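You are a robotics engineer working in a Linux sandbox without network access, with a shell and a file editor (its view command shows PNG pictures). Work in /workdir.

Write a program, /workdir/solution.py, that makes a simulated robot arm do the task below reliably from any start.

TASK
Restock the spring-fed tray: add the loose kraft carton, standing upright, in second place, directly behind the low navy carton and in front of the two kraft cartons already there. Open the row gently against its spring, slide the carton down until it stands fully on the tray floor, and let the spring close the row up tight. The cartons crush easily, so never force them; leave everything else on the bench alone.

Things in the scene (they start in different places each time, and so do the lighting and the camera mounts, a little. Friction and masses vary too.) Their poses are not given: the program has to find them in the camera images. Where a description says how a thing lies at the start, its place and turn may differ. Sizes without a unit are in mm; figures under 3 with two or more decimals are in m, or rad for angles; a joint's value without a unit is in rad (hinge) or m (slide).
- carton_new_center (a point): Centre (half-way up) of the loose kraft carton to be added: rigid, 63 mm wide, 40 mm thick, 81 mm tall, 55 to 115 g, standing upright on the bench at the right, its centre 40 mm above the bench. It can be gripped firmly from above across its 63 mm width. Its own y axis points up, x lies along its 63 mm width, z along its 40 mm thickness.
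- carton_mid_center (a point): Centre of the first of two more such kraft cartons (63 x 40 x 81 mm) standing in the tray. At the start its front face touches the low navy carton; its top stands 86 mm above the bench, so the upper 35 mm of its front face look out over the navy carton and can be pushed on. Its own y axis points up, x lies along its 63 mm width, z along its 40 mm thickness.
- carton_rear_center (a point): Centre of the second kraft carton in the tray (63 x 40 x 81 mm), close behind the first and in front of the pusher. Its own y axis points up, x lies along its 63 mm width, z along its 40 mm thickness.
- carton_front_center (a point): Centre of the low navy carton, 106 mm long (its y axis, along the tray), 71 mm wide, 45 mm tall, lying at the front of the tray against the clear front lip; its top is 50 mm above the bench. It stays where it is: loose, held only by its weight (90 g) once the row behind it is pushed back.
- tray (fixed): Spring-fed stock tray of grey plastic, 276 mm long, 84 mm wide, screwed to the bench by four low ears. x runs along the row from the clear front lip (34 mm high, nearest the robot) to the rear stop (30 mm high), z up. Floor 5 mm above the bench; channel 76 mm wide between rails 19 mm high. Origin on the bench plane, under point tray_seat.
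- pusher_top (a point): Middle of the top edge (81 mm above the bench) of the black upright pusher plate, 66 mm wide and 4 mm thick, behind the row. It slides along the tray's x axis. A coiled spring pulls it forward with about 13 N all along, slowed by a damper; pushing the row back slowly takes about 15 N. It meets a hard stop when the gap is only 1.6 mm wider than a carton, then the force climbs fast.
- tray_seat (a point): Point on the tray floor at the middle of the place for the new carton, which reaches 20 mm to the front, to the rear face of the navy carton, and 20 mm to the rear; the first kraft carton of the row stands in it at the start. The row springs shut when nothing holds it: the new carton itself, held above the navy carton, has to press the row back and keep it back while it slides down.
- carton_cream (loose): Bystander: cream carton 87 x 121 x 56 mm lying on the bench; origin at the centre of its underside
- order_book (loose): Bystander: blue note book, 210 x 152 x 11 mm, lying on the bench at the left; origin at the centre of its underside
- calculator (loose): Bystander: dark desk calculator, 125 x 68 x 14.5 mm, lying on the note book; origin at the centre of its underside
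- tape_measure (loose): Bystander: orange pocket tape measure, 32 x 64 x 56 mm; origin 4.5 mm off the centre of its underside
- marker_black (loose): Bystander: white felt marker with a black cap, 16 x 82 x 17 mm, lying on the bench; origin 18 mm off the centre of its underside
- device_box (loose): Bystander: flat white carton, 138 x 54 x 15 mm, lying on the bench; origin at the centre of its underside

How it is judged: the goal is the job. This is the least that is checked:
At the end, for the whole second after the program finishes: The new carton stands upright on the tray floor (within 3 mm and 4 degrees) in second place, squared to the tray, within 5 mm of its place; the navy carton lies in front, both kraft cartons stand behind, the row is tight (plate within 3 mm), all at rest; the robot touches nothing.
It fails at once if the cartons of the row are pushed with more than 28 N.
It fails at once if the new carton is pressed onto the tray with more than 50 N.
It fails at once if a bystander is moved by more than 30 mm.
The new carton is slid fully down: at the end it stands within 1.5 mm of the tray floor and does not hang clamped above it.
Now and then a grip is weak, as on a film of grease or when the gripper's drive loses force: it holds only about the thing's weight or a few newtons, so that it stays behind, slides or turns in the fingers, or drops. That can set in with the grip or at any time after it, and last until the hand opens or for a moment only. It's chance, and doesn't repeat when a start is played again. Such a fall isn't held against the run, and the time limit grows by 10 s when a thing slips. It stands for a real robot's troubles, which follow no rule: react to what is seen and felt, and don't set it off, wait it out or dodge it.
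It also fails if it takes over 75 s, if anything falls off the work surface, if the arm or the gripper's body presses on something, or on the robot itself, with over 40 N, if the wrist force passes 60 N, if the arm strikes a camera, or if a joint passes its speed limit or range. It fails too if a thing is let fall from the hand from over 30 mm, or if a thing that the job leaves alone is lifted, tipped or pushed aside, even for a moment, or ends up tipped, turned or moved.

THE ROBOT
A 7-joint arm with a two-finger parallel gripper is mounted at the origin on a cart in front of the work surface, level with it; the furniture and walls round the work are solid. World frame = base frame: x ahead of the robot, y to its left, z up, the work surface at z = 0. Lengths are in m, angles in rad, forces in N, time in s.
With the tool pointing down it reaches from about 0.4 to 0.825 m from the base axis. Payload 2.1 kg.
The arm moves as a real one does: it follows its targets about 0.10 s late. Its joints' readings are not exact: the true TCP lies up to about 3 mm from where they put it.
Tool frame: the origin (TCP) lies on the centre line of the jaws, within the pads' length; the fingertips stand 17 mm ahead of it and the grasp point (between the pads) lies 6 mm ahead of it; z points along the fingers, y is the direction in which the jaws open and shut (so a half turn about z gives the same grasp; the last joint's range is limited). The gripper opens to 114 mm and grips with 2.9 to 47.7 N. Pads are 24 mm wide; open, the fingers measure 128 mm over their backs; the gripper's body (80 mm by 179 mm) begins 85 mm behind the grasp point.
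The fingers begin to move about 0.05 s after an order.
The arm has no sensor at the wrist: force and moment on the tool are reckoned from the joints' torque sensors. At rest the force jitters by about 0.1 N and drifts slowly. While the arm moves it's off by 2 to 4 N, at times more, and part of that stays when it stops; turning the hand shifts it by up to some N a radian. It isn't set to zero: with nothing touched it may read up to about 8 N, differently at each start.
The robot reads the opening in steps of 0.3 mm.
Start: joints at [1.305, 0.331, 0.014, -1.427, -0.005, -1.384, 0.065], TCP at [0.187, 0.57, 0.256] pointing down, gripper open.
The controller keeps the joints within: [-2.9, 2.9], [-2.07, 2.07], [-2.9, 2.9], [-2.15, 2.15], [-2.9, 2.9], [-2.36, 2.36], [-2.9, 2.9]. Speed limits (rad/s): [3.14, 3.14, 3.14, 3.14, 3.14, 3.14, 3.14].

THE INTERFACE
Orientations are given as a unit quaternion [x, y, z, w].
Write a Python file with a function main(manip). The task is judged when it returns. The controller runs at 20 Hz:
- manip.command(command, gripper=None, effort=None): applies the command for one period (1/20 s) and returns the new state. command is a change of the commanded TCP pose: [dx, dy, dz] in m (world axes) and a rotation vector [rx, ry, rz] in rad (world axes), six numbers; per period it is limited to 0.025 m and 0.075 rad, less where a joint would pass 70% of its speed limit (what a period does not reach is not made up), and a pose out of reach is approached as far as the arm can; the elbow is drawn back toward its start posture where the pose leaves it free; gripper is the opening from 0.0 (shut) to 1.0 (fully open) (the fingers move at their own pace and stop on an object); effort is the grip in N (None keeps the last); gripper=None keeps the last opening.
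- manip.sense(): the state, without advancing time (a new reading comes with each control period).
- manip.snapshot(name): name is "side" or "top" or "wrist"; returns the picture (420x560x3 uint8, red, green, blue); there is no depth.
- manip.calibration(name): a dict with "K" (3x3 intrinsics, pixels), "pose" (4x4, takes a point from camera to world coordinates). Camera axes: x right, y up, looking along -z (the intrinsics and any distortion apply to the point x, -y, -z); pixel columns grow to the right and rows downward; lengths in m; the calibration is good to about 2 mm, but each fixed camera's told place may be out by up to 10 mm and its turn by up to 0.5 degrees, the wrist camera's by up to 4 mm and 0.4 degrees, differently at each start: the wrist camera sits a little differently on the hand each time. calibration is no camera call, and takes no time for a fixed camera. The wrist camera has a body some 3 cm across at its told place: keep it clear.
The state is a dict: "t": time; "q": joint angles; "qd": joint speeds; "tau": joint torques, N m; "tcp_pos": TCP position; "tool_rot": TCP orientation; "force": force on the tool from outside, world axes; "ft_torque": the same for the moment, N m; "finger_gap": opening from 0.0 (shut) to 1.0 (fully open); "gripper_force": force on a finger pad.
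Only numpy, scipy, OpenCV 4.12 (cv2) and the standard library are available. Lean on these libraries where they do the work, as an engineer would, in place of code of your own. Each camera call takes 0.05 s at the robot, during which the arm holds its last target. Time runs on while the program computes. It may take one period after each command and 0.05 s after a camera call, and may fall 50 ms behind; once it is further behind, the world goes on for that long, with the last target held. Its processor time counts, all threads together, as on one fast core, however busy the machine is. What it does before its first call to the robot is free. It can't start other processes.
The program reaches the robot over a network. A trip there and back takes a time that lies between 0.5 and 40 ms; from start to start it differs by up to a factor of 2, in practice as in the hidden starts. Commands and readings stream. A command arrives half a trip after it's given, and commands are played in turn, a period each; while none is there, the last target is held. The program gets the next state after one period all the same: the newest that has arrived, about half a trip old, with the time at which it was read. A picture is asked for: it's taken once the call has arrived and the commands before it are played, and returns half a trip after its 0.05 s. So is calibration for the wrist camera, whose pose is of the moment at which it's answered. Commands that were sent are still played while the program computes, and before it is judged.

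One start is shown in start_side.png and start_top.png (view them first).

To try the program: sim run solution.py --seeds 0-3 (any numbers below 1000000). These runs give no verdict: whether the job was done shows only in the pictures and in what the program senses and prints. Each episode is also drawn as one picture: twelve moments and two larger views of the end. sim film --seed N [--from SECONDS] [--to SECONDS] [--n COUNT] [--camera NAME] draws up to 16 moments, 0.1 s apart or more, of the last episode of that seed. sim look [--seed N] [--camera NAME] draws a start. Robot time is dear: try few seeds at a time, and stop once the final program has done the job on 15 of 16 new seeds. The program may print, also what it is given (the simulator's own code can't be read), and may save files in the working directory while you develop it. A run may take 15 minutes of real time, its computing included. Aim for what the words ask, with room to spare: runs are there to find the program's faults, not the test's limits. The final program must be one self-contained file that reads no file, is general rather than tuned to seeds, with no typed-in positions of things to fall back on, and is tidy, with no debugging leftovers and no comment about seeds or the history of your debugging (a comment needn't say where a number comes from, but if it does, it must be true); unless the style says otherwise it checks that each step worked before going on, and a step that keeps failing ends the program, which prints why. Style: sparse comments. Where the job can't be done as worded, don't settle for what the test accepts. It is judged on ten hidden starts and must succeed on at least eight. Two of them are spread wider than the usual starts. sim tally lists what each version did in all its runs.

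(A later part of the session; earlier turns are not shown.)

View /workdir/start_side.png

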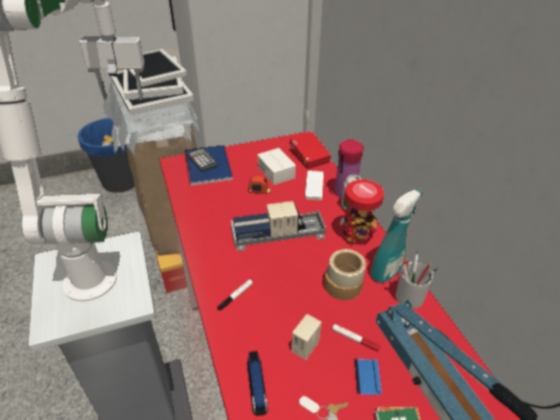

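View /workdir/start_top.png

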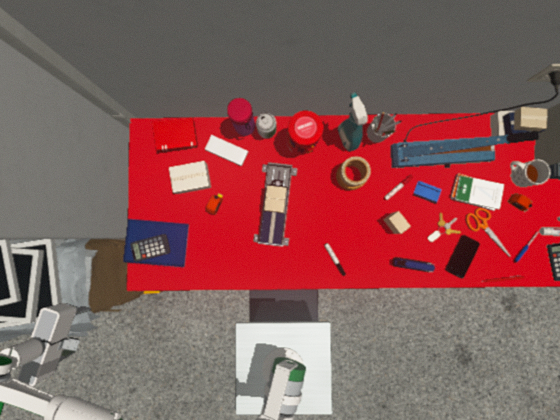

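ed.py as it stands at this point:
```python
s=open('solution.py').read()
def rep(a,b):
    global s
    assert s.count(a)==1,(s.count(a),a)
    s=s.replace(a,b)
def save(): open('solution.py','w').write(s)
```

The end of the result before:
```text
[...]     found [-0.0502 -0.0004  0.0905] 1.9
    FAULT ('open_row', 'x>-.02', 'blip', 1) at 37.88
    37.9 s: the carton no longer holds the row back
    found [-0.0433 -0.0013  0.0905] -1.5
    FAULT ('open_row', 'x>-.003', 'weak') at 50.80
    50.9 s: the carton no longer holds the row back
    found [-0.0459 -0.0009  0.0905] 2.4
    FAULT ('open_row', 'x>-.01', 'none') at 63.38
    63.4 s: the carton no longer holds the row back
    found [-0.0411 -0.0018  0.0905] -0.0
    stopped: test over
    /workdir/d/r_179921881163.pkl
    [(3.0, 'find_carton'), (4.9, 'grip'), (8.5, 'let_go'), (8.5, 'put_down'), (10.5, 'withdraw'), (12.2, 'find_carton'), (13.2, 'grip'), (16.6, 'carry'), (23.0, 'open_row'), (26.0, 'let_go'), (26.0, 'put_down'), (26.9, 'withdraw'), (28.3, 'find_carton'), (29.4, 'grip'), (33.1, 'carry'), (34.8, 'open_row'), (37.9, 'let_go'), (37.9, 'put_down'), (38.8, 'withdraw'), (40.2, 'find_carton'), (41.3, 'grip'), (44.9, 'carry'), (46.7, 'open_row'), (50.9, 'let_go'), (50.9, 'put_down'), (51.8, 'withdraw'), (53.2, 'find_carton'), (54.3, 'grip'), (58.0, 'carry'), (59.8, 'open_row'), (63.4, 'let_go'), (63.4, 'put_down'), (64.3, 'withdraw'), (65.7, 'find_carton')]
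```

```bash
cd /workdir; F='grep -v -e _edges -e drawn -e row_end -e ^1.run'
bash runf2.sh 12 "[('open_row','x>-.034','weak'),('slide_down','z<.0555','weak'),('slide_down','z<.0492','weak'),('slide_down','z<.009','weak')]" | $F
```

```bash
cd /workdir; cat solution.py; python3 -m pyflakes solution.py 2>&1 | head; awk 'length>120' solution.py
```

```text
seed 12: ran (68.47 s, 0.68 s of it while the program computed)
  peaks (forces smoothed over 0.04 s; joint_speed as a share of its limit): {'wrist_N': 18.78, 'joint_speed': 0.44}
  printed:
    found [ 0.0926 -0.4929  0.0405] -94.8
    FAULT ('open_row', 'x>-.034', 'weak') at 18.92
    19.0 s: the carton no longer holds the row back
    found [-0.0547  0.0005  0.0905] -0.1
    FAULT ('slide_down', 'z<.0555', 'weak') at 35.45
    35.5 s: the carton no longer holds the row back
    found [-0.0437 -0.0005  0.0905] 0.6
    FAULT ('slide_down', 'z<.0492', 'weak') at 52.33
    52.4 s: the carton no longer holds the row back
    found [0.     0.001  0.0865] -0.0
    FAULT ('slide_down', 'z<.009', 'weak') at 62.98
    63.1 s: the carton no longer holds the row back
    found [ 0.     -0.0003  0.0532] -0.2
    stopped: test over
    /workdir/d/r_179921892347.pkl
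    [(3.0, 'find_carton'), (5.5, 'grip'), (9.5, 'carry'), (16.7, 'open_row'), (19.0, 'let_go'), (19.0, 'put_down'), (19.8, 'withdraw'), (21.2, 'find_carton'), (22.3, 'grip'), (26.5, 'carry'), (28.7, 'open_row'), (33.8, 'slide_down'), (35.5, 'let_go'), (35.5, 'put_down'), (36.4, 'withdraw'), (37.8, 'find_carton'), (38.9, 'grip'), (42.9, 'carry'), (44.7, 'open_row'), (49.7, 'slide_down'), (52.4, 'let_go'), (52.4, 'put_down'), (53.2, 'withdraw'), (54.6, 'find_carton'), (55.8, 'grip'), (59.0, 'open_row'), (60.0, 'slide_down'), (63.1, 'let_go'), (63.1, 'put_down'), (64.3, 'withdraw'), (66.1, 'find_carton')]
```

```text
"""Restock a spring-fed tray: press the row back with the new carton and slide it down in second place.

Frames have z up. Tray: origin on the bench under the seat, x along the row. Hand: at the TCP, jaws along y,
camera toward +x. Carton: at its centre, thickness along x, width along y.
"""
import itertools

import cv2
import numpy as np
from numpy.linalg import inv, norm
from scipy.optimize import least_squares
from scipy.spatial.transform import Rotation

DT = 0.05
THICK, WIDE, TALL = 0.040, 0.063, 0.081
OUTLINE = np.array([0.0392, 0.0616, 0.0805])  # a carton as the wrist camera sees it
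CORNERS = np.array(list(itertools.product((-0.5, 0.5), repeat=3))) * OUTLINE
FLOOR, RAIL_TOP, NAVY_TOP, ROW_TOP = 0.005, 0.019, 0.050, 0.086
TRAY_HALF, NAVY_LENGTH, SPARE_TRAVEL = 0.042, 0.106, 0.0016
TIP, PAD_HALF, FULL_GAP = 0.017, 0.012, 0.114

GRIP_FORCE, LIGHT_FORCE = 40.0, 5.0
CLEAR_GAP = (WIDE + 0.015) / FULL_GAP
GRASP = (-0.003, 0.0, 0.022 + TIP - TALL / 2)  # deep, so that the row's push has little leverage
CARRY_Z, PUSH_Z = 0.064, NAVY_TOP + 0.008
READY_X = -THICK - 0.012
VIEW_Z = 0.20
HOLD_FORCE, PUSH_LIMIT, DOWN_LIMIT = 14.5, 23.0, 26.0
ATTEMPTS, LAST_START = 4, 62.0


class Failure(Exception):
    """The job cannot go on."""


class Setback(Exception):
    """The carton has to be let go and gripped anew."""


# Geometry

def pose(xyz=(0, 0, 0), yaw=0.0, pitch=0.0, roll=0.0):
    T = np.eye(4)
    T[:3, :3] = Rotation.from_euler("ZYX", (yaw, pitch, roll)).as_matrix()
    T[:3, 3] = xyz
    return T


def yaw_of(T):
    return np.arctan2(T[1, 0], T[0, 0])


def apply(T, points):
    return np.asarray(points) @ T[:3, :3].T + T[:3, 3]


def difference(A, B):
    return np.r_[A[:3, 3] - B[:3, 3], Rotation.from_matrix(A[:3, :3] @ B[:3, :3].T).as_rotvec()]


def shifted(T, change):
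    out = pose(T[:3, 3] + change[:3])
    out[:3, :3] = Rotation.from_rotvec(change[3:]).as_matrix() @ T[:3, :3]
    return out


def widened(factor):
    return np.diag([1, factor, 1, 1])


def at_height(T, z):
    return pose((0, 0, z - T[2, 3])) @ T


# Vision

def ramp(x, zero, one):
    return np.clip((x - zero) / (one - zero), 0, 1)


def not_bench(rgb):
    return ramp(rgb[..., 1] / rgb[..., 0], 0.35, 0.65)


def kraft(rgb):
    r, g, b = np.moveaxis(rgb, -1, 0)
    tan = ramp(g / r, 0.45, 0.7) * ramp(g / r, 1.08, 1.02) * ramp((g - b) / g, 0.03, 0.08) * ramp(r, 40, 55)
    return np.maximum(tan, ramp(g, 190, 220))


def pale(rgb):
    return ramp(rgb[..., :2].min(-1), 60, 190)


def navy(rgb):
    return ramp(rgb[..., 2] / rgb[..., 0], 0.5, 0.8) * ramp(rgb[..., 1], 125, 105)


class View:
    def __init__(self, image, K, camera):
        self.rgb = cv2.GaussianBlur(image.astype(np.float32) + 1, (3, 3), 0.6)
        self.K, self.camera = K, camera

    def project(self, points):
        p = (points - self.camera[:3, 3]) @ self.camera[:3, :3]
        return p[..., :2] / p[..., 2:] * (-self.K[0, 0], self.K[1, 1]) + self.K[:2, 2]

    def sees(self, uv):
        return np.all((uv > 4) & (uv < np.array(self.rgb.shape[1::-1]) - 5), axis=-1)

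    def sample(self, uv):
        return cv2.remap(self.rgb, uv.astype(np.float32), None, cv2.INTER_LINEAR, borderMode=cv2.BORDER_REPLICATE)


class Plan:
    """A view resampled on a level grid at height z."""
    STEP = 0.002

    def __init__(self, view, z, low, high):
        self.low = np.asarray(low)
        x, y = np.meshgrid(*(np.arange(a, b, self.STEP) for a, b in zip(low, high)), indexing="ij")
        self.points = np.dstack([x, y, np.full_like(x, z)])
        self.uv = view.project(self.points)
        self.rgb = view.sample(self.uv)

    def match(self, boxes, yaws, allowed=True):
        """Best (x, y, yaw) for a pattern of (mask, x offset, half length, half width, weight of the surround)."""
        n = int(max(np.hypot(abs(dx) + a + 0.01, b + 0.01) for _, dx, a, b, _ in boxes) / self.STEP)
        i, j = np.mgrid[-n:n + 1, -n:n + 1] * self.STEP
        best = (-np.inf, None)
        for yaw in yaws:
            u, v = i * np.cos(yaw) + j * np.sin(yaw), j * np.cos(yaw) - i * np.sin(yaw)
            score = 0
            for mask, dx, a, b, surround in boxes:
                outside = np.maximum(abs(u - dx) - a, abs(v) - b)
                inner, ring = outside < 0, (outside >= 0) & (outside < 0.01)
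                kernel = (inner / inner.sum() - surround * ring / ring.sum()).astype(np.float32)
                score = score + cv2.filter2D(mask.astype(np.float32), -1, kernel, borderType=cv2.BORDER_REPLICATE)
            score = np.where(allowed, score, -1)
            peak = np.unravel_index(score.argmax(), score.shape)
            if score[peak] > best[0]:
                best = score[peak], np.r_[self.points[peak][:2], yaw]
        return best

    def match_carton(self, mask, allowed=True):
        return self.match([(mask, 0, THICK / 2, WIDE / 2, 1)], np.radians(np.arange(-90, 90, 7.5)), allowed)


def find_edge(view, mask, uv, normal, reach):
    """Offsets along the outward normal at which the mask ends; NaN where it does not.

    In a short search a plain step in colour also counts, as the backdrop may pass the mask too.
    """
    steps = np.arange(-reach - 3, reach + 4)
    rgb = view.sample(uv[:, None] + steps[:, None] * normal)
    inner, outer = mask(rgb[:, :-4]), mask(rgb[:, 4:])
    fall = inner - outer
    if reach <= 8:
        contrast = norm(rgb[:, :-4] - rgb[:, 4:], axis=-1) / norm(rgb[:, :-4], axis=-1)
        fall = np.maximum(fall, 0.8 * inner * ramp(contrast, 0, 0.25))
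    fall = (fall[:, :-2] + fall[:, 1:-1] + fall[:, 2:]) / 3
    best = np.argmax(fall - 0.1 * abs(steps[3:-3]) / reach, axis=1)
    rows = np.arange(len(uv))
    colours = rgb[rows[:, None], best[:, None] + np.arange(1, 6)]
    colours = colours - colours[:, -1:]
    share = (colours * colours[:, :1]).sum(-1) / ((colours[:, :1] ** 2).sum(-1) + 1)
    return np.where(fall[rows, best] > 0.55, steps[best + 3] + np.clip(share, 0, 1).sum(-1) - 2.5, np.nan)


def trace(view, edges, T, reach):
    """For each edge in view: model points, their pixels, the outward normal, and the offsets found.

    edges(view, T) lists (mask, end, end, a point on the inner side) in the model's frame.
    """
    for mask, a, b, inside in edges(view, T):
        ua, ub, ui = view.project(apply(T, [a, b, inside]))
        points = np.linspace(a, b, int(norm(ub - ua) / 3) + 2)[1:-1]
        uv = view.project(apply(T, points))
        seen = view.sees(uv)
        if seen.any():
            normal = (ub - ua)[::-1] * (1, -1) / norm(ub - ua)
            normal *= np.sign(normal @ (ua - ui))
            yield points[seen], uv[seen], normal, find_edge(view, mask, uv[seen], normal, reach)


def fit_edges(view, edges, place, start, spread, reaches=(24, 12, 6, 3)):
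    """Fit the pose place(parameters) to the picture; gives the parameters and the share of points that agree."""
    start, spread = np.asarray(start, float), np.asarray(spread)
    x = np.zeros(len(start))
    for reach in reaches:
        found = [np.c_[points, np.tile(normal, (len(uv), 1)), uv @ normal + offsets]
                 for points, uv, normal, offsets in trace(view, edges, place(start + x * spread), reach)]
        if not found:
            return start, 0.0
        found = np.vstack(found)
        hits = found[np.isfinite(found[:, 5])]

        def misfit(x):
            uv = view.project(apply(place(start + x * spread), hits[:, :3]))
            return np.r_[(uv * hits[:, 3:5]).sum(1) - hits[:, 5], x]

        x = least_squares(misfit, x, loss="cauchy", f_scale=reach / 3, max_nfev=8, xtol=1e-3, ftol=1e-3).x
    return start + x * spread, np.sum(abs(misfit(x)[:len(hits)]) < 1.5) / len(found)


def lid_unmoved(view, T):
    return all(np.mean(abs(offsets) < 4) > 0.35 for *_, offsets in trace(view, lid_edges, T, 5))


def carton_edges(view, T):
    hull = cv2.convexHull(view.project(apply(T, CORNERS)).astype(np.float32), returnPoints=False).ravel()
    return [(kraft, CORNERS[i], CORNERS[j], (0, 0, 0)) for i, j in zip(hull, np.roll(hull, 1))]


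def lid_edges(view, T):
    """The edges of a carton's top that stay distinct when it stands against the row."""
    x, y, z = OUTLINE / 2
    ends = [(x, -y, z), (-x, -y, z), (-x, y, z), (x, y, z)]
    return [(kraft, a, b, (0, 0, z)) for a, b in zip(ends, ends[1:])]


def tray_edges(view, T):
    x = -OUTLINE[0] / 2
    edges = [(kraft, (x, -0.028, ROW_TOP), (x, 0.028, ROW_TOP), (0, 0, ROW_TOP))]
    for y in (-TRAY_HALF, TRAY_HALF):
        edges.append((not_bench, (-0.10, y, RAIL_TOP), (0.115, y, RAIL_TOP), (0, 0, RAIL_TOP)))
    return edges


def finger_edges(view, T):
    edges = []
    for y in (-FULL_GAP / 2, FULL_GAP / 2):
        corner, inside = (-PAD_HALF, y, -TIP), (0, y, 0)
        edges += [(not_bench, corner, end, inside) for end in ((PAD_HALF, y, -TIP), (-PAD_HALF, y, 0.03))]
    return edges


def row_end(view, tray):
    """Tray x at which the cartons' tops end at the black pusher."""
    x = np.arange(0.03, 0.118, 0.0005)
    points = np.stack(np.broadcast_arrays(x, np.array([[-0.022], [-0.016], [0.016], [0.022]]), ROW_TOP), -1)
    rgb = view.sample(view.project(apply(tray, points)))
    tops = np.median(kraft(rgb) * ramp(rgb[..., 1], 60, 80), axis=0) > 0.5
    return x[np.argmax(np.cumsum(tops - 0.5))]


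# Motion

class Arm:
    """Steers the hand. The arm is soft, so a trim integrates away what it falls short of its goal."""

    def __init__(self, manip):
        self.manip = manip
        self.state = manip.sense()
        self.goal = self.sent = self.hand
        self.trim = np.zeros(6)

    @property
    def hand(self):
        T = pose(self.state["tcp_pos"])
        T[:3, :3] = Rotation.from_quat(self.state["tool_rot"]).as_matrix() * (1, -1, -1)
        return T

    @property
    def force(self):
        return np.array(self.state["force"])

    @property
    def gap(self):
        return self.state["finger_gap"] * FULL_GAP

    def step(self, goal=None, **grip):
        if goal is not None:
            self.goal = goal
        target = shifted(self.goal, self.trim)
        self.state = self.manip.command(difference(target, self.sent), **grip)
        self.sent = target

    def wait(self, seconds, **grip):
        for _ in range(round(seconds / DT)):
            self.step(**grip)

    def move(self, *goals, speed=0.35, watch=None, **grip):
        """Pass smoothly through the goals; stops early and gives True if watch() does."""
        start = self.goal
        way = np.array([np.zeros(6)] + [difference(goal, start) for goal in goals])
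        legs = np.diff(way, axis=0)
        times = np.r_[0, np.cumsum(np.maximum(norm(legs[:, :3], axis=1) / speed, norm(legs[:, 3:], axis=1) / 1.1))]
        ease = np.hanning(11)[1:-1]
        ticks = np.arange(1 - len(ease), times[-1] / DT + len(ease)) * DT
        path = [np.convolve(np.interp(ticks, times, axis), ease / ease.sum(), "valid") for axis in way.T]
        for change in np.transpose(path):
            self.step(shifted(start, change), **grip)
            if watch and watch():
                return True
        return False

    def settle(self, watch=None):
        self.wait(0.15)
        for tick in range(20):
            error = difference(self.goal, self.hand)
            if tick > 2 and norm(error[:3]) < 0.0007 and norm(error[3:]) < 0.002:
                break
            self.trim += 0.2 * error
            self.step()
            if watch:
                watch()


class Job:
    def __init__(self, manip):
        self.manip, self.arm = manip, Arm(manip)
        wrist = manip.calibration("wrist")
        self.K, self.eye = wrist["K"], inv(self.arm.hand) @ wrist["pose"]
        self.tray = self.grasp = self.clearance = None
        self.held = self.seen = self.rest = None
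        self.last_check = 0.0
        self.holding_row = self.was_weak = False
        self.free_force = self.free_trim = None

    def run(self):
        near = self.survey()
        for _ in range(ATTEMPTS):
            try:
                self.grip(self.find_carton(near))
                if not self.in_slot():
                    self.carry()
                self.insert()
                self.release()
                self.inspect()
                return
            except Setback as why:
                print(f"{self.arm.state['t']:.1f} s: {why}")
                near = self.let_go()
                if self.arm.state["t"] > LAST_START:
                    raise Failure("no time is left for another attempt") from None
        raise Failure(f"the carton was not seated in {ATTEMPTS} attempts")

    # Looking

    def look(self):
        image = self.manip.snapshot("wrist")
        self.arm.step()
        return View(image, self.K, self.arm.hand @ self.eye)

    def look_from(self, hand):
        self.arm.move(hand, gripper=1.0)
        self.arm.wait(0.35)
        return self.look()

    def survey(self):
        """Locate the tray, map the bench, and give the rough pose of the loose carton."""
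        calibration = self.manip.calibration("top")
        top = View(self.manip.snapshot("top"), calibration["K"], calibration["pose"])
        reach = (0.28, -0.60), (0.76, 0.36)
        plan = Plan(top, ROW_TOP, *reach)
        score, row = plan.match([(pale(plan.rgb), THICK / 2, THICK, WIDE / 2, 1),
                                 (navy(plan.rgb), -(THICK + NAVY_LENGTH) / 2, 0.05, 0.034, 0),
                                 (not_bench(plan.rgb), 0, 0.135, TRAY_HALF + 0.004, 1)],
                                np.radians(np.arange(-45, 46, 5)))
        if score < 1.5:
            raise Failure("the tray is not in the top picture")
        rough = pose((*row[:2], 0), row[2])
        score, spot = plan.match_carton(pale(plan.rgb), apply(inv(rough), plan.points)[..., 1] < -0.08)
        if score < 0.4:
            raise Failure("the loose carton is not in the top picture")

        self.find_tray(rough)
        carton = pose((*spot[:2], TALL / 2), spot[2])
        self.map_bench(Plan(top, 0.01, *reach), top, carton, self.tray[:2, 3] - row[:2])
        return pose(self.tray[:3, 3] - rough[:3, 3]) @ carton

    def find_tray(self, guess):
        told_eye = self.eye
        for _ in range(3):
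            view = self.look_from(at_height(guess, VIEW_Z))
            view.camera = told_eye
            offset, agreed = fit_edges(view, finger_edges, pose, np.zeros(3), np.full(3, 0.004), (14, 8, 4, 3))
            if agreed > 0.3:
                self.eye = pose(-offset) @ told_eye
            view.camera = self.arm.hand @ self.eye
            p, agreed = fit_edges(view, tray_edges, lambda p: pose((*p[:2], 0), p[2]) @ widened(p[3]),
                                  [*guess[:2, 3], yaw_of(guess), 1], (0.02, 0.02, 0.1, 0.002), (40, 24, 12, 6, 3))
            guess = pose((*p[:2], 0), p[2])
            if agreed > 0.6 and abs(row_end(view, guess) - 1.5 * THICK) < 0.005:
                self.tray, self.grasp = guess, self.choose_grasp(view)
                return
        raise Failure("the wrist camera cannot make out the tray and its row")
< truncated lines 389-390 >
...t):
        own = cv2.convexHull(top.project(apply(carton, CORNERS * 1.3)).astype(np.int32))
        top.rgb = cv2.fillConvexPoly(top.rgb.copy(), own, (255, 1, 1))
        free = not_bench(top.sample(plan.uv)) < 0.5
        distance = cv2.distanceTransform(free.astype(np.uint8), cv2.DIST_L2, 5) * plan.STEP

        def clearance(xy):
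            cells = np.clip(((xy - offset - plan.low) / plan.STEP).astype(int), 0, np.array(free.shape) - 1)
            return distance[cells[..., 0], cells[..., 1]]

        self.clearance = clearance

    def find_carton(self, near):
        """Pose of the new carton, standing in the tray or on the bench around the given pose."""
        if abs(apply(inv(self.tray), near[:3, 3])[1]) < TRAY_HALF + WIDE / 2:
            carton = self.find_in_tray()
            if carton is not None:
                return carton
        carton, low, high = near, near[:2, 3] - 0.11, near[:2, 3] + 0.11
        for z in (VIEW_Z - 0.03, VIEW_Z, VIEW_Z + 0.03):
            view = self.look_from(at_height(self.handy(carton), z) @ pose((-0.02, 0, 0)))
            plan = Plan(view, TALL, low, high)
            x, y, _ = np.moveaxis(apply(inv(self.tray), plan.points), -1, 0)
            on_bench = (abs(y) > TRAY_HALF + 0.015) | (x < -NAVY_LENGTH - THICK)
            _, spot = plan.match_carton(kraft(plan.rgb) * view.sees(plan.uv), on_bench)
            p, agreed = fit_edges(view, carton_edges, lambda p: pose(p[:3], p[3]), [*spot[:2], TALL / 2, spot[2]],
                                  (0.01, 0.01, 0.004, 0.2))
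            if agreed > 0.7 and abs(p[2] - TALL / 2) < 0.008:
                return self.handy(pose((*p[:2], TALL / 2), p[3]))
            carton = pose((*spot[:2], TALL / 2), spot[2])
        raise Failure("no upright carton to be seen on the bench")

    def find_in_tray(self):
        view = self.look_from(at_height(self.tray, VIEW_Z))
        if row_end(view, self.tray) > 2.5 * THICK - 0.005:
            (y, z, yaw, _), agreed = self.fit_in_slot(view)
            if agreed < 0.5 or not FLOOR - 0.005 < z < NAVY_TOP + 0.005:
                raise Failure("the carton sits askew in the row")
            return self.tray @ pose((0, y, np.clip(z, FLOOR, NAVY_TOP - 0.004) + TALL / 2), yaw)

        def on_navy(p):
            return self.tray @ pose((*p[:2], NAVY_TOP + TALL / 2), p[2])

        fits = [fit_edges(view, lid_edges, on_navy, (x, 0, 0), (0.02, 0.01, 0.2))
                for x in np.arange(-THICK, -NAVY_LENGTH - THICK / 2, -0.015)]
        p, agreed = max(fits, key=lambda fit: fit[1])
        return on_navy(p) if agreed > 0.78 else None

    def fit_in_slot(self, view):
        """The navy carton fixes x, so the front edge of the lid, seen from behind, tells the height."""
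        def in_slot(p):
            return self.tray @ pose((0, p[0], p[1] + TALL / 2), p[2]) @ widened(p[3])

        fits = [fit_edges(view, lid_edges, in_slot, (0, z, 0, 1), (0.005, 0.02, 0.02, 0.02), (12, 6, 3))
                for z in np.linspace(FLOOR, NAVY_TOP, 4)]
        return max(fits, key=lambda fit: fit[1])

    def handy(self, carton):
        """The carton's pose or its half turn, whichever asks less of the wrist."""
        middle = (np.arctan2(carton[1, 3], carton[0, 3]) + yaw_of(self.tray)) / 2
        return carton if np.cos(yaw_of(carton) - middle) > 0 else carton @ pose(yaw=np.pi)

    # Holding

    def carton(self):
        """Tray x, y and height of the underside of the held carton."""
        return apply(inv(self.tray) @ self.arm.hand @ self.held, (0, 0, -TALL / 2))

    def in_slot(self):
        x, y, z = self.carton()
        return abs(x) < 0.01 and abs(y) < 0.02 and z < NAVY_TOP - 0.002

    def hand_for(self, x, z, y=0.0):
        return self.tray @ pose((x, y, z + TALL / 2)) @ inv(self.held)

    def look_in_hand(self):
        self.last_check = self.arm.state["t"]
        return View(self.manip.snapshot("wrist"), self.K, self.eye)

    def choose_grasp(self, view):
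        """As deep as still leaves the whole lid in the wrist picture; gives the hand's pose on the carton."""
        view.camera = self.eye
        for rise in np.arange(0, 0.008, 0.001):
            grasp = pose(np.add(GRASP, (0, 0, rise)))
            if view.project(apply(inv(grasp), OUTLINE * (-0.5, 0, 0.5)))[1] < len(view.rgb) - 12:
                break
        return grasp

    def grip(self, carton):
        arm = self.arm
        self.held, self.rest = None, carton
        hand = carton @ self.grasp
        arm.move(at_height(hand, carton[2, 3] + TALL / 2 + TIP + 0.012), speed=0.2, gripper=CLEAR_GAP)
        arm.settle()
        free = arm.force
        if arm.move(hand, speed=0.07, watch=lambda: arm.force[2] - free[2] > 12):
            raise Setback("a finger met something on the way down")
        arm.settle()
        self.free_force, self.free_trim = arm.force, arm.trim.copy()
        arm.wait(0.5, gripper=0.0, effort=GRIP_FORCE)
        self.held = inv(arm.hand) @ carton
        if self.empty() or self.weak():
            raise Setback("the fingers did not close firmly on the carton")

        pitch = np.arcsin(-self.held[2, 0])
        p, agreed = fit_edges(self.look_in_hand(), lid_edges if self.in_slot() else carton_edges,
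                              lambda p: pose(p[:3], p[3], pitch), [*self.held[:3, 3], yaw_of(self.held)],
                              (0.004, 0.002, 0.004, 0.03), (8, 8, 4, 3))
        if agreed < 0.5 or abs(p[0] + GRASP[0]) > 0.005 or abs(p[3]) > 0.03:
            raise Setback("the carton does not sit square in the fingers")
        self.seen = pose(p[:3], p[3], pitch)
        self.held = at_height(self.seen, self.held[2, 3])

    def empty(self):
        return abs(self.arm.gap - WIDE) > 0.005

    def weak(self):
        return self.arm.state["gripper_force"] < GRIP_FORCE / 2

    def check_grip(self, every=0.4):
        if self.empty():
            raise Setback("the carton is not between the fingers")
        if self.weak() and self.was_weak:
            raise Setback("the grip is weak")
        due = self.was_weak or self.arm.state["t"] - self.last_check >= every
        self.was_weak = self.weak()
        if due and not lid_unmoved(self.look_in_hand(), self.seen):
            raise Setback("the carton slipped in the fingers")

    def carry(self):
        arm = self.arm
        x, y, _ = self.carton()
        on_navy = abs(y) < TRAY_HALF and x > -NAVY_LENGTH - THICK
        lifted = at_height(arm.goal, self.hand_for(x, PUSH_Z if on_navy else CARRY_Z)[2, 3])
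        arm.move(lifted, speed=0.1, watch=lambda: self.check_grip(0.2))
        if on_navy:
            way = [pose(self.tray[:3, 0] * min(READY_X - x, 0)) @ arm.goal]
        else:
            way = self.route(self.hand_for(READY_X, CARRY_Z, np.copysign(0.095, y)))
        free = arm.force

        def watch():
            here = arm.hand @ self.held
            if abs(self.carton()[1]) < 0.07:
                self.rest = self.tray @ pose((READY_X, 0, NAVY_TOP + TALL / 2))
            elif self.clearance(here[:2, 3]) > 0.045:
                self.rest = pose((*here[:2, 3], TALL / 2), yaw_of(here))
            if norm(arm.force - free) > 20:
                raise Setback("the carton met something on the way")
            self.check_grip()

        arm.move(*way, self.hand_for(READY_X, PUSH_Z), speed=0.15, watch=watch)
        arm.settle(watch)
        self.free_force, self.free_trim = arm.force, arm.trim.copy()

    def route(self, gate):
        """Way to the gate beside the tray over the clearest bench; the hand turns only once it is under way."""
        start = self.arm.goal
        a, b = start[:2, 3], gate[:2, 3]

        def line(via):
            return np.vstack([np.linspace(a, via, 20, endpoint=False), np.linspace(via, b, 21)])

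        def cost(via):
            points = line(via)
            crowding = np.maximum(0.06 - self.clearance(points[1:]), 0) / 0.01
            return norm(np.diff(points, axis=0), axis=1) @ (1 + crowding ** 2 + 100 * (norm(points[1:], axis=1) < 0.41))

        vias = [a + (b - a) * share + (dx, 0) for share in (0.2, 0.4, 0.6, 0.8) for dx in np.arange(-0.1, 0.11, 0.02)]
        points = line(min(vias, key=cost))
        run = np.r_[0, np.cumsum(norm(np.diff(points, axis=0), axis=1))]
        turned = ramp(run, min(0.035, run[-1] / 2), run[-1])
        turn = difference(gate, start)[3:]
        return [shifted(start, np.r_[xy - a, 0, share * turn]) for xy, share in zip(points[1:], turned[1:])]

    # Working in the tray

    def load(self):
        """Force with which the carton pushes the row back, and force with which it presses down."""
        force = self.tray[:3, :3].T @ (self.arm.force - self.free_force)
        return -force[0], force[2]

    def press(self, x, z, hold_height=False):
        """One period toward a goal that leads the carton, while the trim keeps it centred and square."""
        arm, goal = self.arm, self.hand_for(x, z)
        error = difference(goal, arm.hand)
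        across = self.tray[:3, 1]
        aside = error[:3] @ across
        arm.trim[:3] += 0.25 * (aside - np.clip(aside, -0.001, 0.001)) * across
        if hold_height:
            arm.trim[2] += 0.15 * error[2] + 0.0001 * max(self.load()[1] - 3, 0)
        arm.trim[3:] += 0.2 * error[3:]
        arm.step(goal)
        if self.holding_row and self.load()[0] < 6:
            raise Setback("the carton no longer holds the row back")
        self.holding_row = self.holding_row or self.load()[0] > 11
        self.check_grip(0.6)

    def insert(self):
        x, _, z = self.carton()
        self.holding_row = False
        self.slide_down(self.open_row(x, z), z)

    def open_row(self, lead, z):
        """Push the row back until the pusher just touches its stop; gives the commanded x that holds it there."""
        track = []
        while True:
            x, (push, _) = self.carton()[0], self.load()
            if x < -THICK - 0.003 and push < 7:
                self.free_force = self.free_force + 0.25 * (self.arm.force - self.free_force)
            track.append((lead, x))
            before = [old_x for old_lead, old_x in track if old_lead < lead - 0.002]
            near_stop = self.holding_row and x > SPARE_TRAVEL - 0.005
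            if near_stop and before and x - before[-1] < 0.0004:
                return lead
            if push > PUSH_LIMIT or lead > 0.045:
                raise Setback("the row does not give way")
            if x > SPARE_TRAVEL + 0.005 or push < 6 and x > max(track[0][1], -THICK) + 0.005:
                raise Setback("the carton does not move the row")
            lead += 0.0003 if near_stop else 0.0009
            self.press(lead, z, hold_height=True)

    def slide_down(self, lead, z_lead):
        stop, sliding = self.carton()[0], []
        for _ in range(6):
            lead -= 0.0007 * (self.load()[0] > HOLD_FORCE - 1)
            self.press(lead, z_lead)
        while True:
            (x, _, z), (push, down) = self.carton(), self.load()
            near_floor = z < FLOOR + 0.005
            if near_floor and down > min(np.median(sliding[-10:] or [HOLD_FORCE]) + 5, DOWN_LIMIT):
                break
            if down > DOWN_LIMIT or push > PUSH_LIMIT:
                raise Setback("the carton is stuck above the floor")
            if z < FLOOR - 0.005:
                raise Setback("the carton does not follow the hand")
            if not near_floor:
                sliding.append(down)
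            entered = z < NAVY_TOP - 0.005
            slack = stop - x - 0.0005
            if slack > 0 and not entered:
                lead += 0.5 * slack
            else:
                lead += 0.00015 * np.clip(HOLD_FORCE - push, -4, 1 if entered else 0)
            z_lead -= 0.0009 if entered and z > FLOOR + 0.007 else 0.0004
            self.press(lead, z_lead)
        self.check_grip(0)

    def unload(self, hand):
        """Take the strain out of the arm, so that it does not spring when the fingers open."""
        arm = self.arm
        arm.goal, arm.trim = shifted(arm.sent, -self.free_trim), self.free_trim.copy()
        arm.move(hand, speed=0.03)
        for _ in range(10):
            strain = arm.force - self.free_force
            arm.step(pose(np.clip(strain - np.clip(strain, -3, 3), -5, 5) * (1e-4, 1e-4, 2e-5)) @ arm.goal)

    def release(self):
        self.unload(pose(-SPARE_TRAVEL * self.tray[:3, 0] - (0, 0, 0.0005)) @ self.arm.hand)
        self.withdraw()

    def withdraw(self):
        arm = self.arm
        arm.wait(0.4, gripper=max(CLEAR_GAP, arm.state["finger_gap"]))
        self.held = None
        arm.move(at_height(arm.goal, VIEW_Z - 0.03), speed=0.15)

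    def inspect(self):
        view = self.look_from(at_height(self.tray, VIEW_Z))
        if abs(row_end(view, self.tray) - 2.5 * THICK) > 0.003:
            raise Setback("the row is not three cartons long and tight")
        (y, z, yaw, _), agreed = self.fit_in_slot(view)
        if agreed < 0.5 or abs(y) > 0.004 or z > FLOOR + 0.0035 or abs(yaw) > 0.05:
            raise Setback("the carton does not stand square and level in its place")

    def let_go(self):
        """Stand the carton down if it is still held, and clear the hand; gives the pose to look for it at."""
        arm = self.arm
        if self.held is not None:
            self.put_down()
        near = arm.hand @ inv(self.grasp)
        self.withdraw()
        return pose(near[:3, 3], yaw_of(near))

    def put_down(self):
        arm = self.arm
        x, y, _ = self.carton()
        if self.in_slot():
            self.unload(pose(-self.tray[:3, 0] * np.clip(x, 0, SPARE_TRAVEL)) @ arm.hand)
            return
        if abs(y) < 0.02 and x > -THICK + 0.003:
            if self.load()[0] < 8 or self.weak():
                self.yield_to_row()
                return
            arm.move(at_height(arm.goal, self.hand_for(x, PUSH_Z)[2, 3]), speed=0.03)
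            self.unload(self.hand_for(-THICK, PUSH_Z))
        down = self.rest @ inv(self.held)
        if self.empty() or arm.move(at_height(down, arm.goal[2, 3]), speed=0.15, watch=self.empty):
            return
        free = arm.force
        arm.move(down, speed=0.035, watch=lambda: self.empty() or arm.force[2] - free[2] > 9)
        self.unload(arm.hand)

    def yield_to_row(self):
        """The closing row would lever a loosely held carton over. Freed, it is shoved upright; then steady it."""
        arm = self.arm
        start, arm.trim = shifted(arm.sent, -self.free_trim), self.free_trim.copy()
        change = difference(self.hand_for(-THICK - 0.004, PUSH_Z), start)
        for share in (0.3, 0.6, 0.85, 1, 1):
            arm.step(shifted(start, share * change), gripper=(WIDE + 0.009) / FULL_GAP)
        arm.wait(0.6, gripper=0.0, effort=LIGHT_FORCE)


def main(manip):
    try:
        Job(manip).run()
        print("the carton is seated and the row is closed")
    except Failure as why:
        print(f"stopped: {why}")
```

```bash
cd /workdir; python3 - <<'E'
from ed import *
rep('''def pose(xyz=(0, 0, 0), yaw=0.0, pitch=0.0, roll=0.0):''','''def pose(xyz=(0, 0, 0), yaw=0.0, pitch=0.0):''')
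rep('Rotation.from_euler("ZYX", (yaw, pitch, roll))','Rotation.from_euler("ZY", (yaw, pitch))')
rep("np.clip(z, FLOOR, NAVY_TOP - 0.004)","np.clip(z, FLOOR, NAVY_TOP - 0.003)")
a=s.index("    def look(self)"); b=s.index("    def survey")
rep(s[a:b],'''    def look_from(self, hand):
        self.arm.move(hand, gripper=1.0)
        self.arm.wait(0.35)
        image = self.manip.snapshot("wrist")
        self.arm.step()
        return View(image, self.K, self.arm.hand @ self.eye)

    def look_in_hand(self):
        self.last_check = self.arm.state["t"]
        return View(self.manip.snapshot("wrist"), self.K, self.eye)

    def calibrate(self):
        """Correct the camera's place by the fingers, and pick the deepest grasp that keeps the lid in view."""
        view = self.look_in_hand()
        offset, agreed = fit_edges(view, finger_edges, pose, np.zeros(3), np.full(3, 0.004), (14, 8, 4, 3))
        if agreed > 0.3:
            self.eye = view.camera = pose(-offset) @ self.eye
        for rise in np.arange(0, 0.008, 0.001):
            self.grasp = pose(np.add(GRASP, (0, 0, rise)))
            if view.project(apply(inv(self.grasp), OUTLINE * (-0.5, 0, 0.5)))[1] < len(view.rgb) - 12:
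                break

''')
a=s.index("    def look_in_hand(self):\n        self.last_check = self.arm.state[\"t\"]\n        return View(self.manip.snapshot(\"wrist\"), self.K, self.eye)\n\n    def choose_grasp"); b=s.index("    def grip(")
rep(s[a:b],'')
rep("        told_eye = self.eye\n","")
a=s.index("            view.camera = told_eye"); b=s.index("            view.camera = self.arm.hand @ self.eye")
rep(s[a:b],"            self.calibrate()\n")
rep("self.tray, self.grasp = guess, self.choose_grasp(view)","self.tray = guess")
a=s.index("        own = cv2.convexHull"); b=s.index("        distance = cv2.distanceT")
rep(s[a:b],'''        outline = cv2.convexHull(top.project(apply(carton, CORNERS * 1.3)).astype(np.int32))
        own = cv2.fillConvexPoly(np.zeros(top.rgb.shape[:2], np.uint8), outline, 1)
        free = (not_bench(plan.rgb) < 0.5) | (cv2.remap(own, plan.uv.astype(np.float32), None, cv2.INTER_NEAREST) > 0)
''')
rep("        stop, sliding = self.carton()[0], []\n","        stop, sliding, heights = self.carton()[0], [], [np.inf] * 2\n")
rep('''            near_floor = z < FLOOR + 0.005
            if near_floor and down > min(np.median(sliding[-10:] or [HOLD_FORCE]) + 5, DOWN_LIMIT):
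                break
''','''            heights.append(z)
            near_floor = z < FLOOR + 0.005
            seating_force = np.clip(np.median(sliding[-10:] or [HOLD_FORCE]) + 5, 16, DOWN_LIMIT - 3)
            if near_floor and down > seating_force and heights[-3] - z < 0.0003:
                break
''')
save()
E
awk 'length>120' solution.py; python3 -c "import solution"; sim run solution.py --seeds 1000-1003
```

```text
seed 1000: ran (30.12 s, 0.32 s of it while the program computed)
  peaks (forces smoothed over 0.04 s; joint_speed as a share of its limit): {'wrist_N': 27.08, 'joint_speed': 0.36}
  printed:
    the carton is seated and the row is closed
seed 1001: ran (30.22 s, 0.32 s of it while the program computed)
  peaks (forces smoothed over 0.04 s; joint_speed as a share of its limit): {'wrist_N': 24.2, 'joint_speed': 0.52}
  printed:
    the carton is seated and the row is closed
seed 1002: ran (32.16 s, 0.37 s of it while the program computed)
  peaks (forces smoothed over 0.04 s; joint_speed as a share of its limit): {'wrist_N': 26.07, 'joint_speed': 0.3}
  printed:
    the carton is seated and the row is closed
seed 1003: ran (31.77 s, 0.54 s of it while the program computed)
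  peaks (forces smoothed over 0.04 s; joint_speed as a share of its limit): {'wrist_N': 25.68, 'joint_speed': 0.28}
  printed:
    the carton is seated and the row is closed
seed 1000 drawn, picture: /workdir/pics/film_43_1000.png
seed 1001 drawn, picture: /workdir/pics/film_43_1001.png
seed 1002 drawn, picture: /workdir/pics/film_43_1002.png
seed 1003 drawn, picture: /workdir/pics/film_43_1003.png
4 run
```

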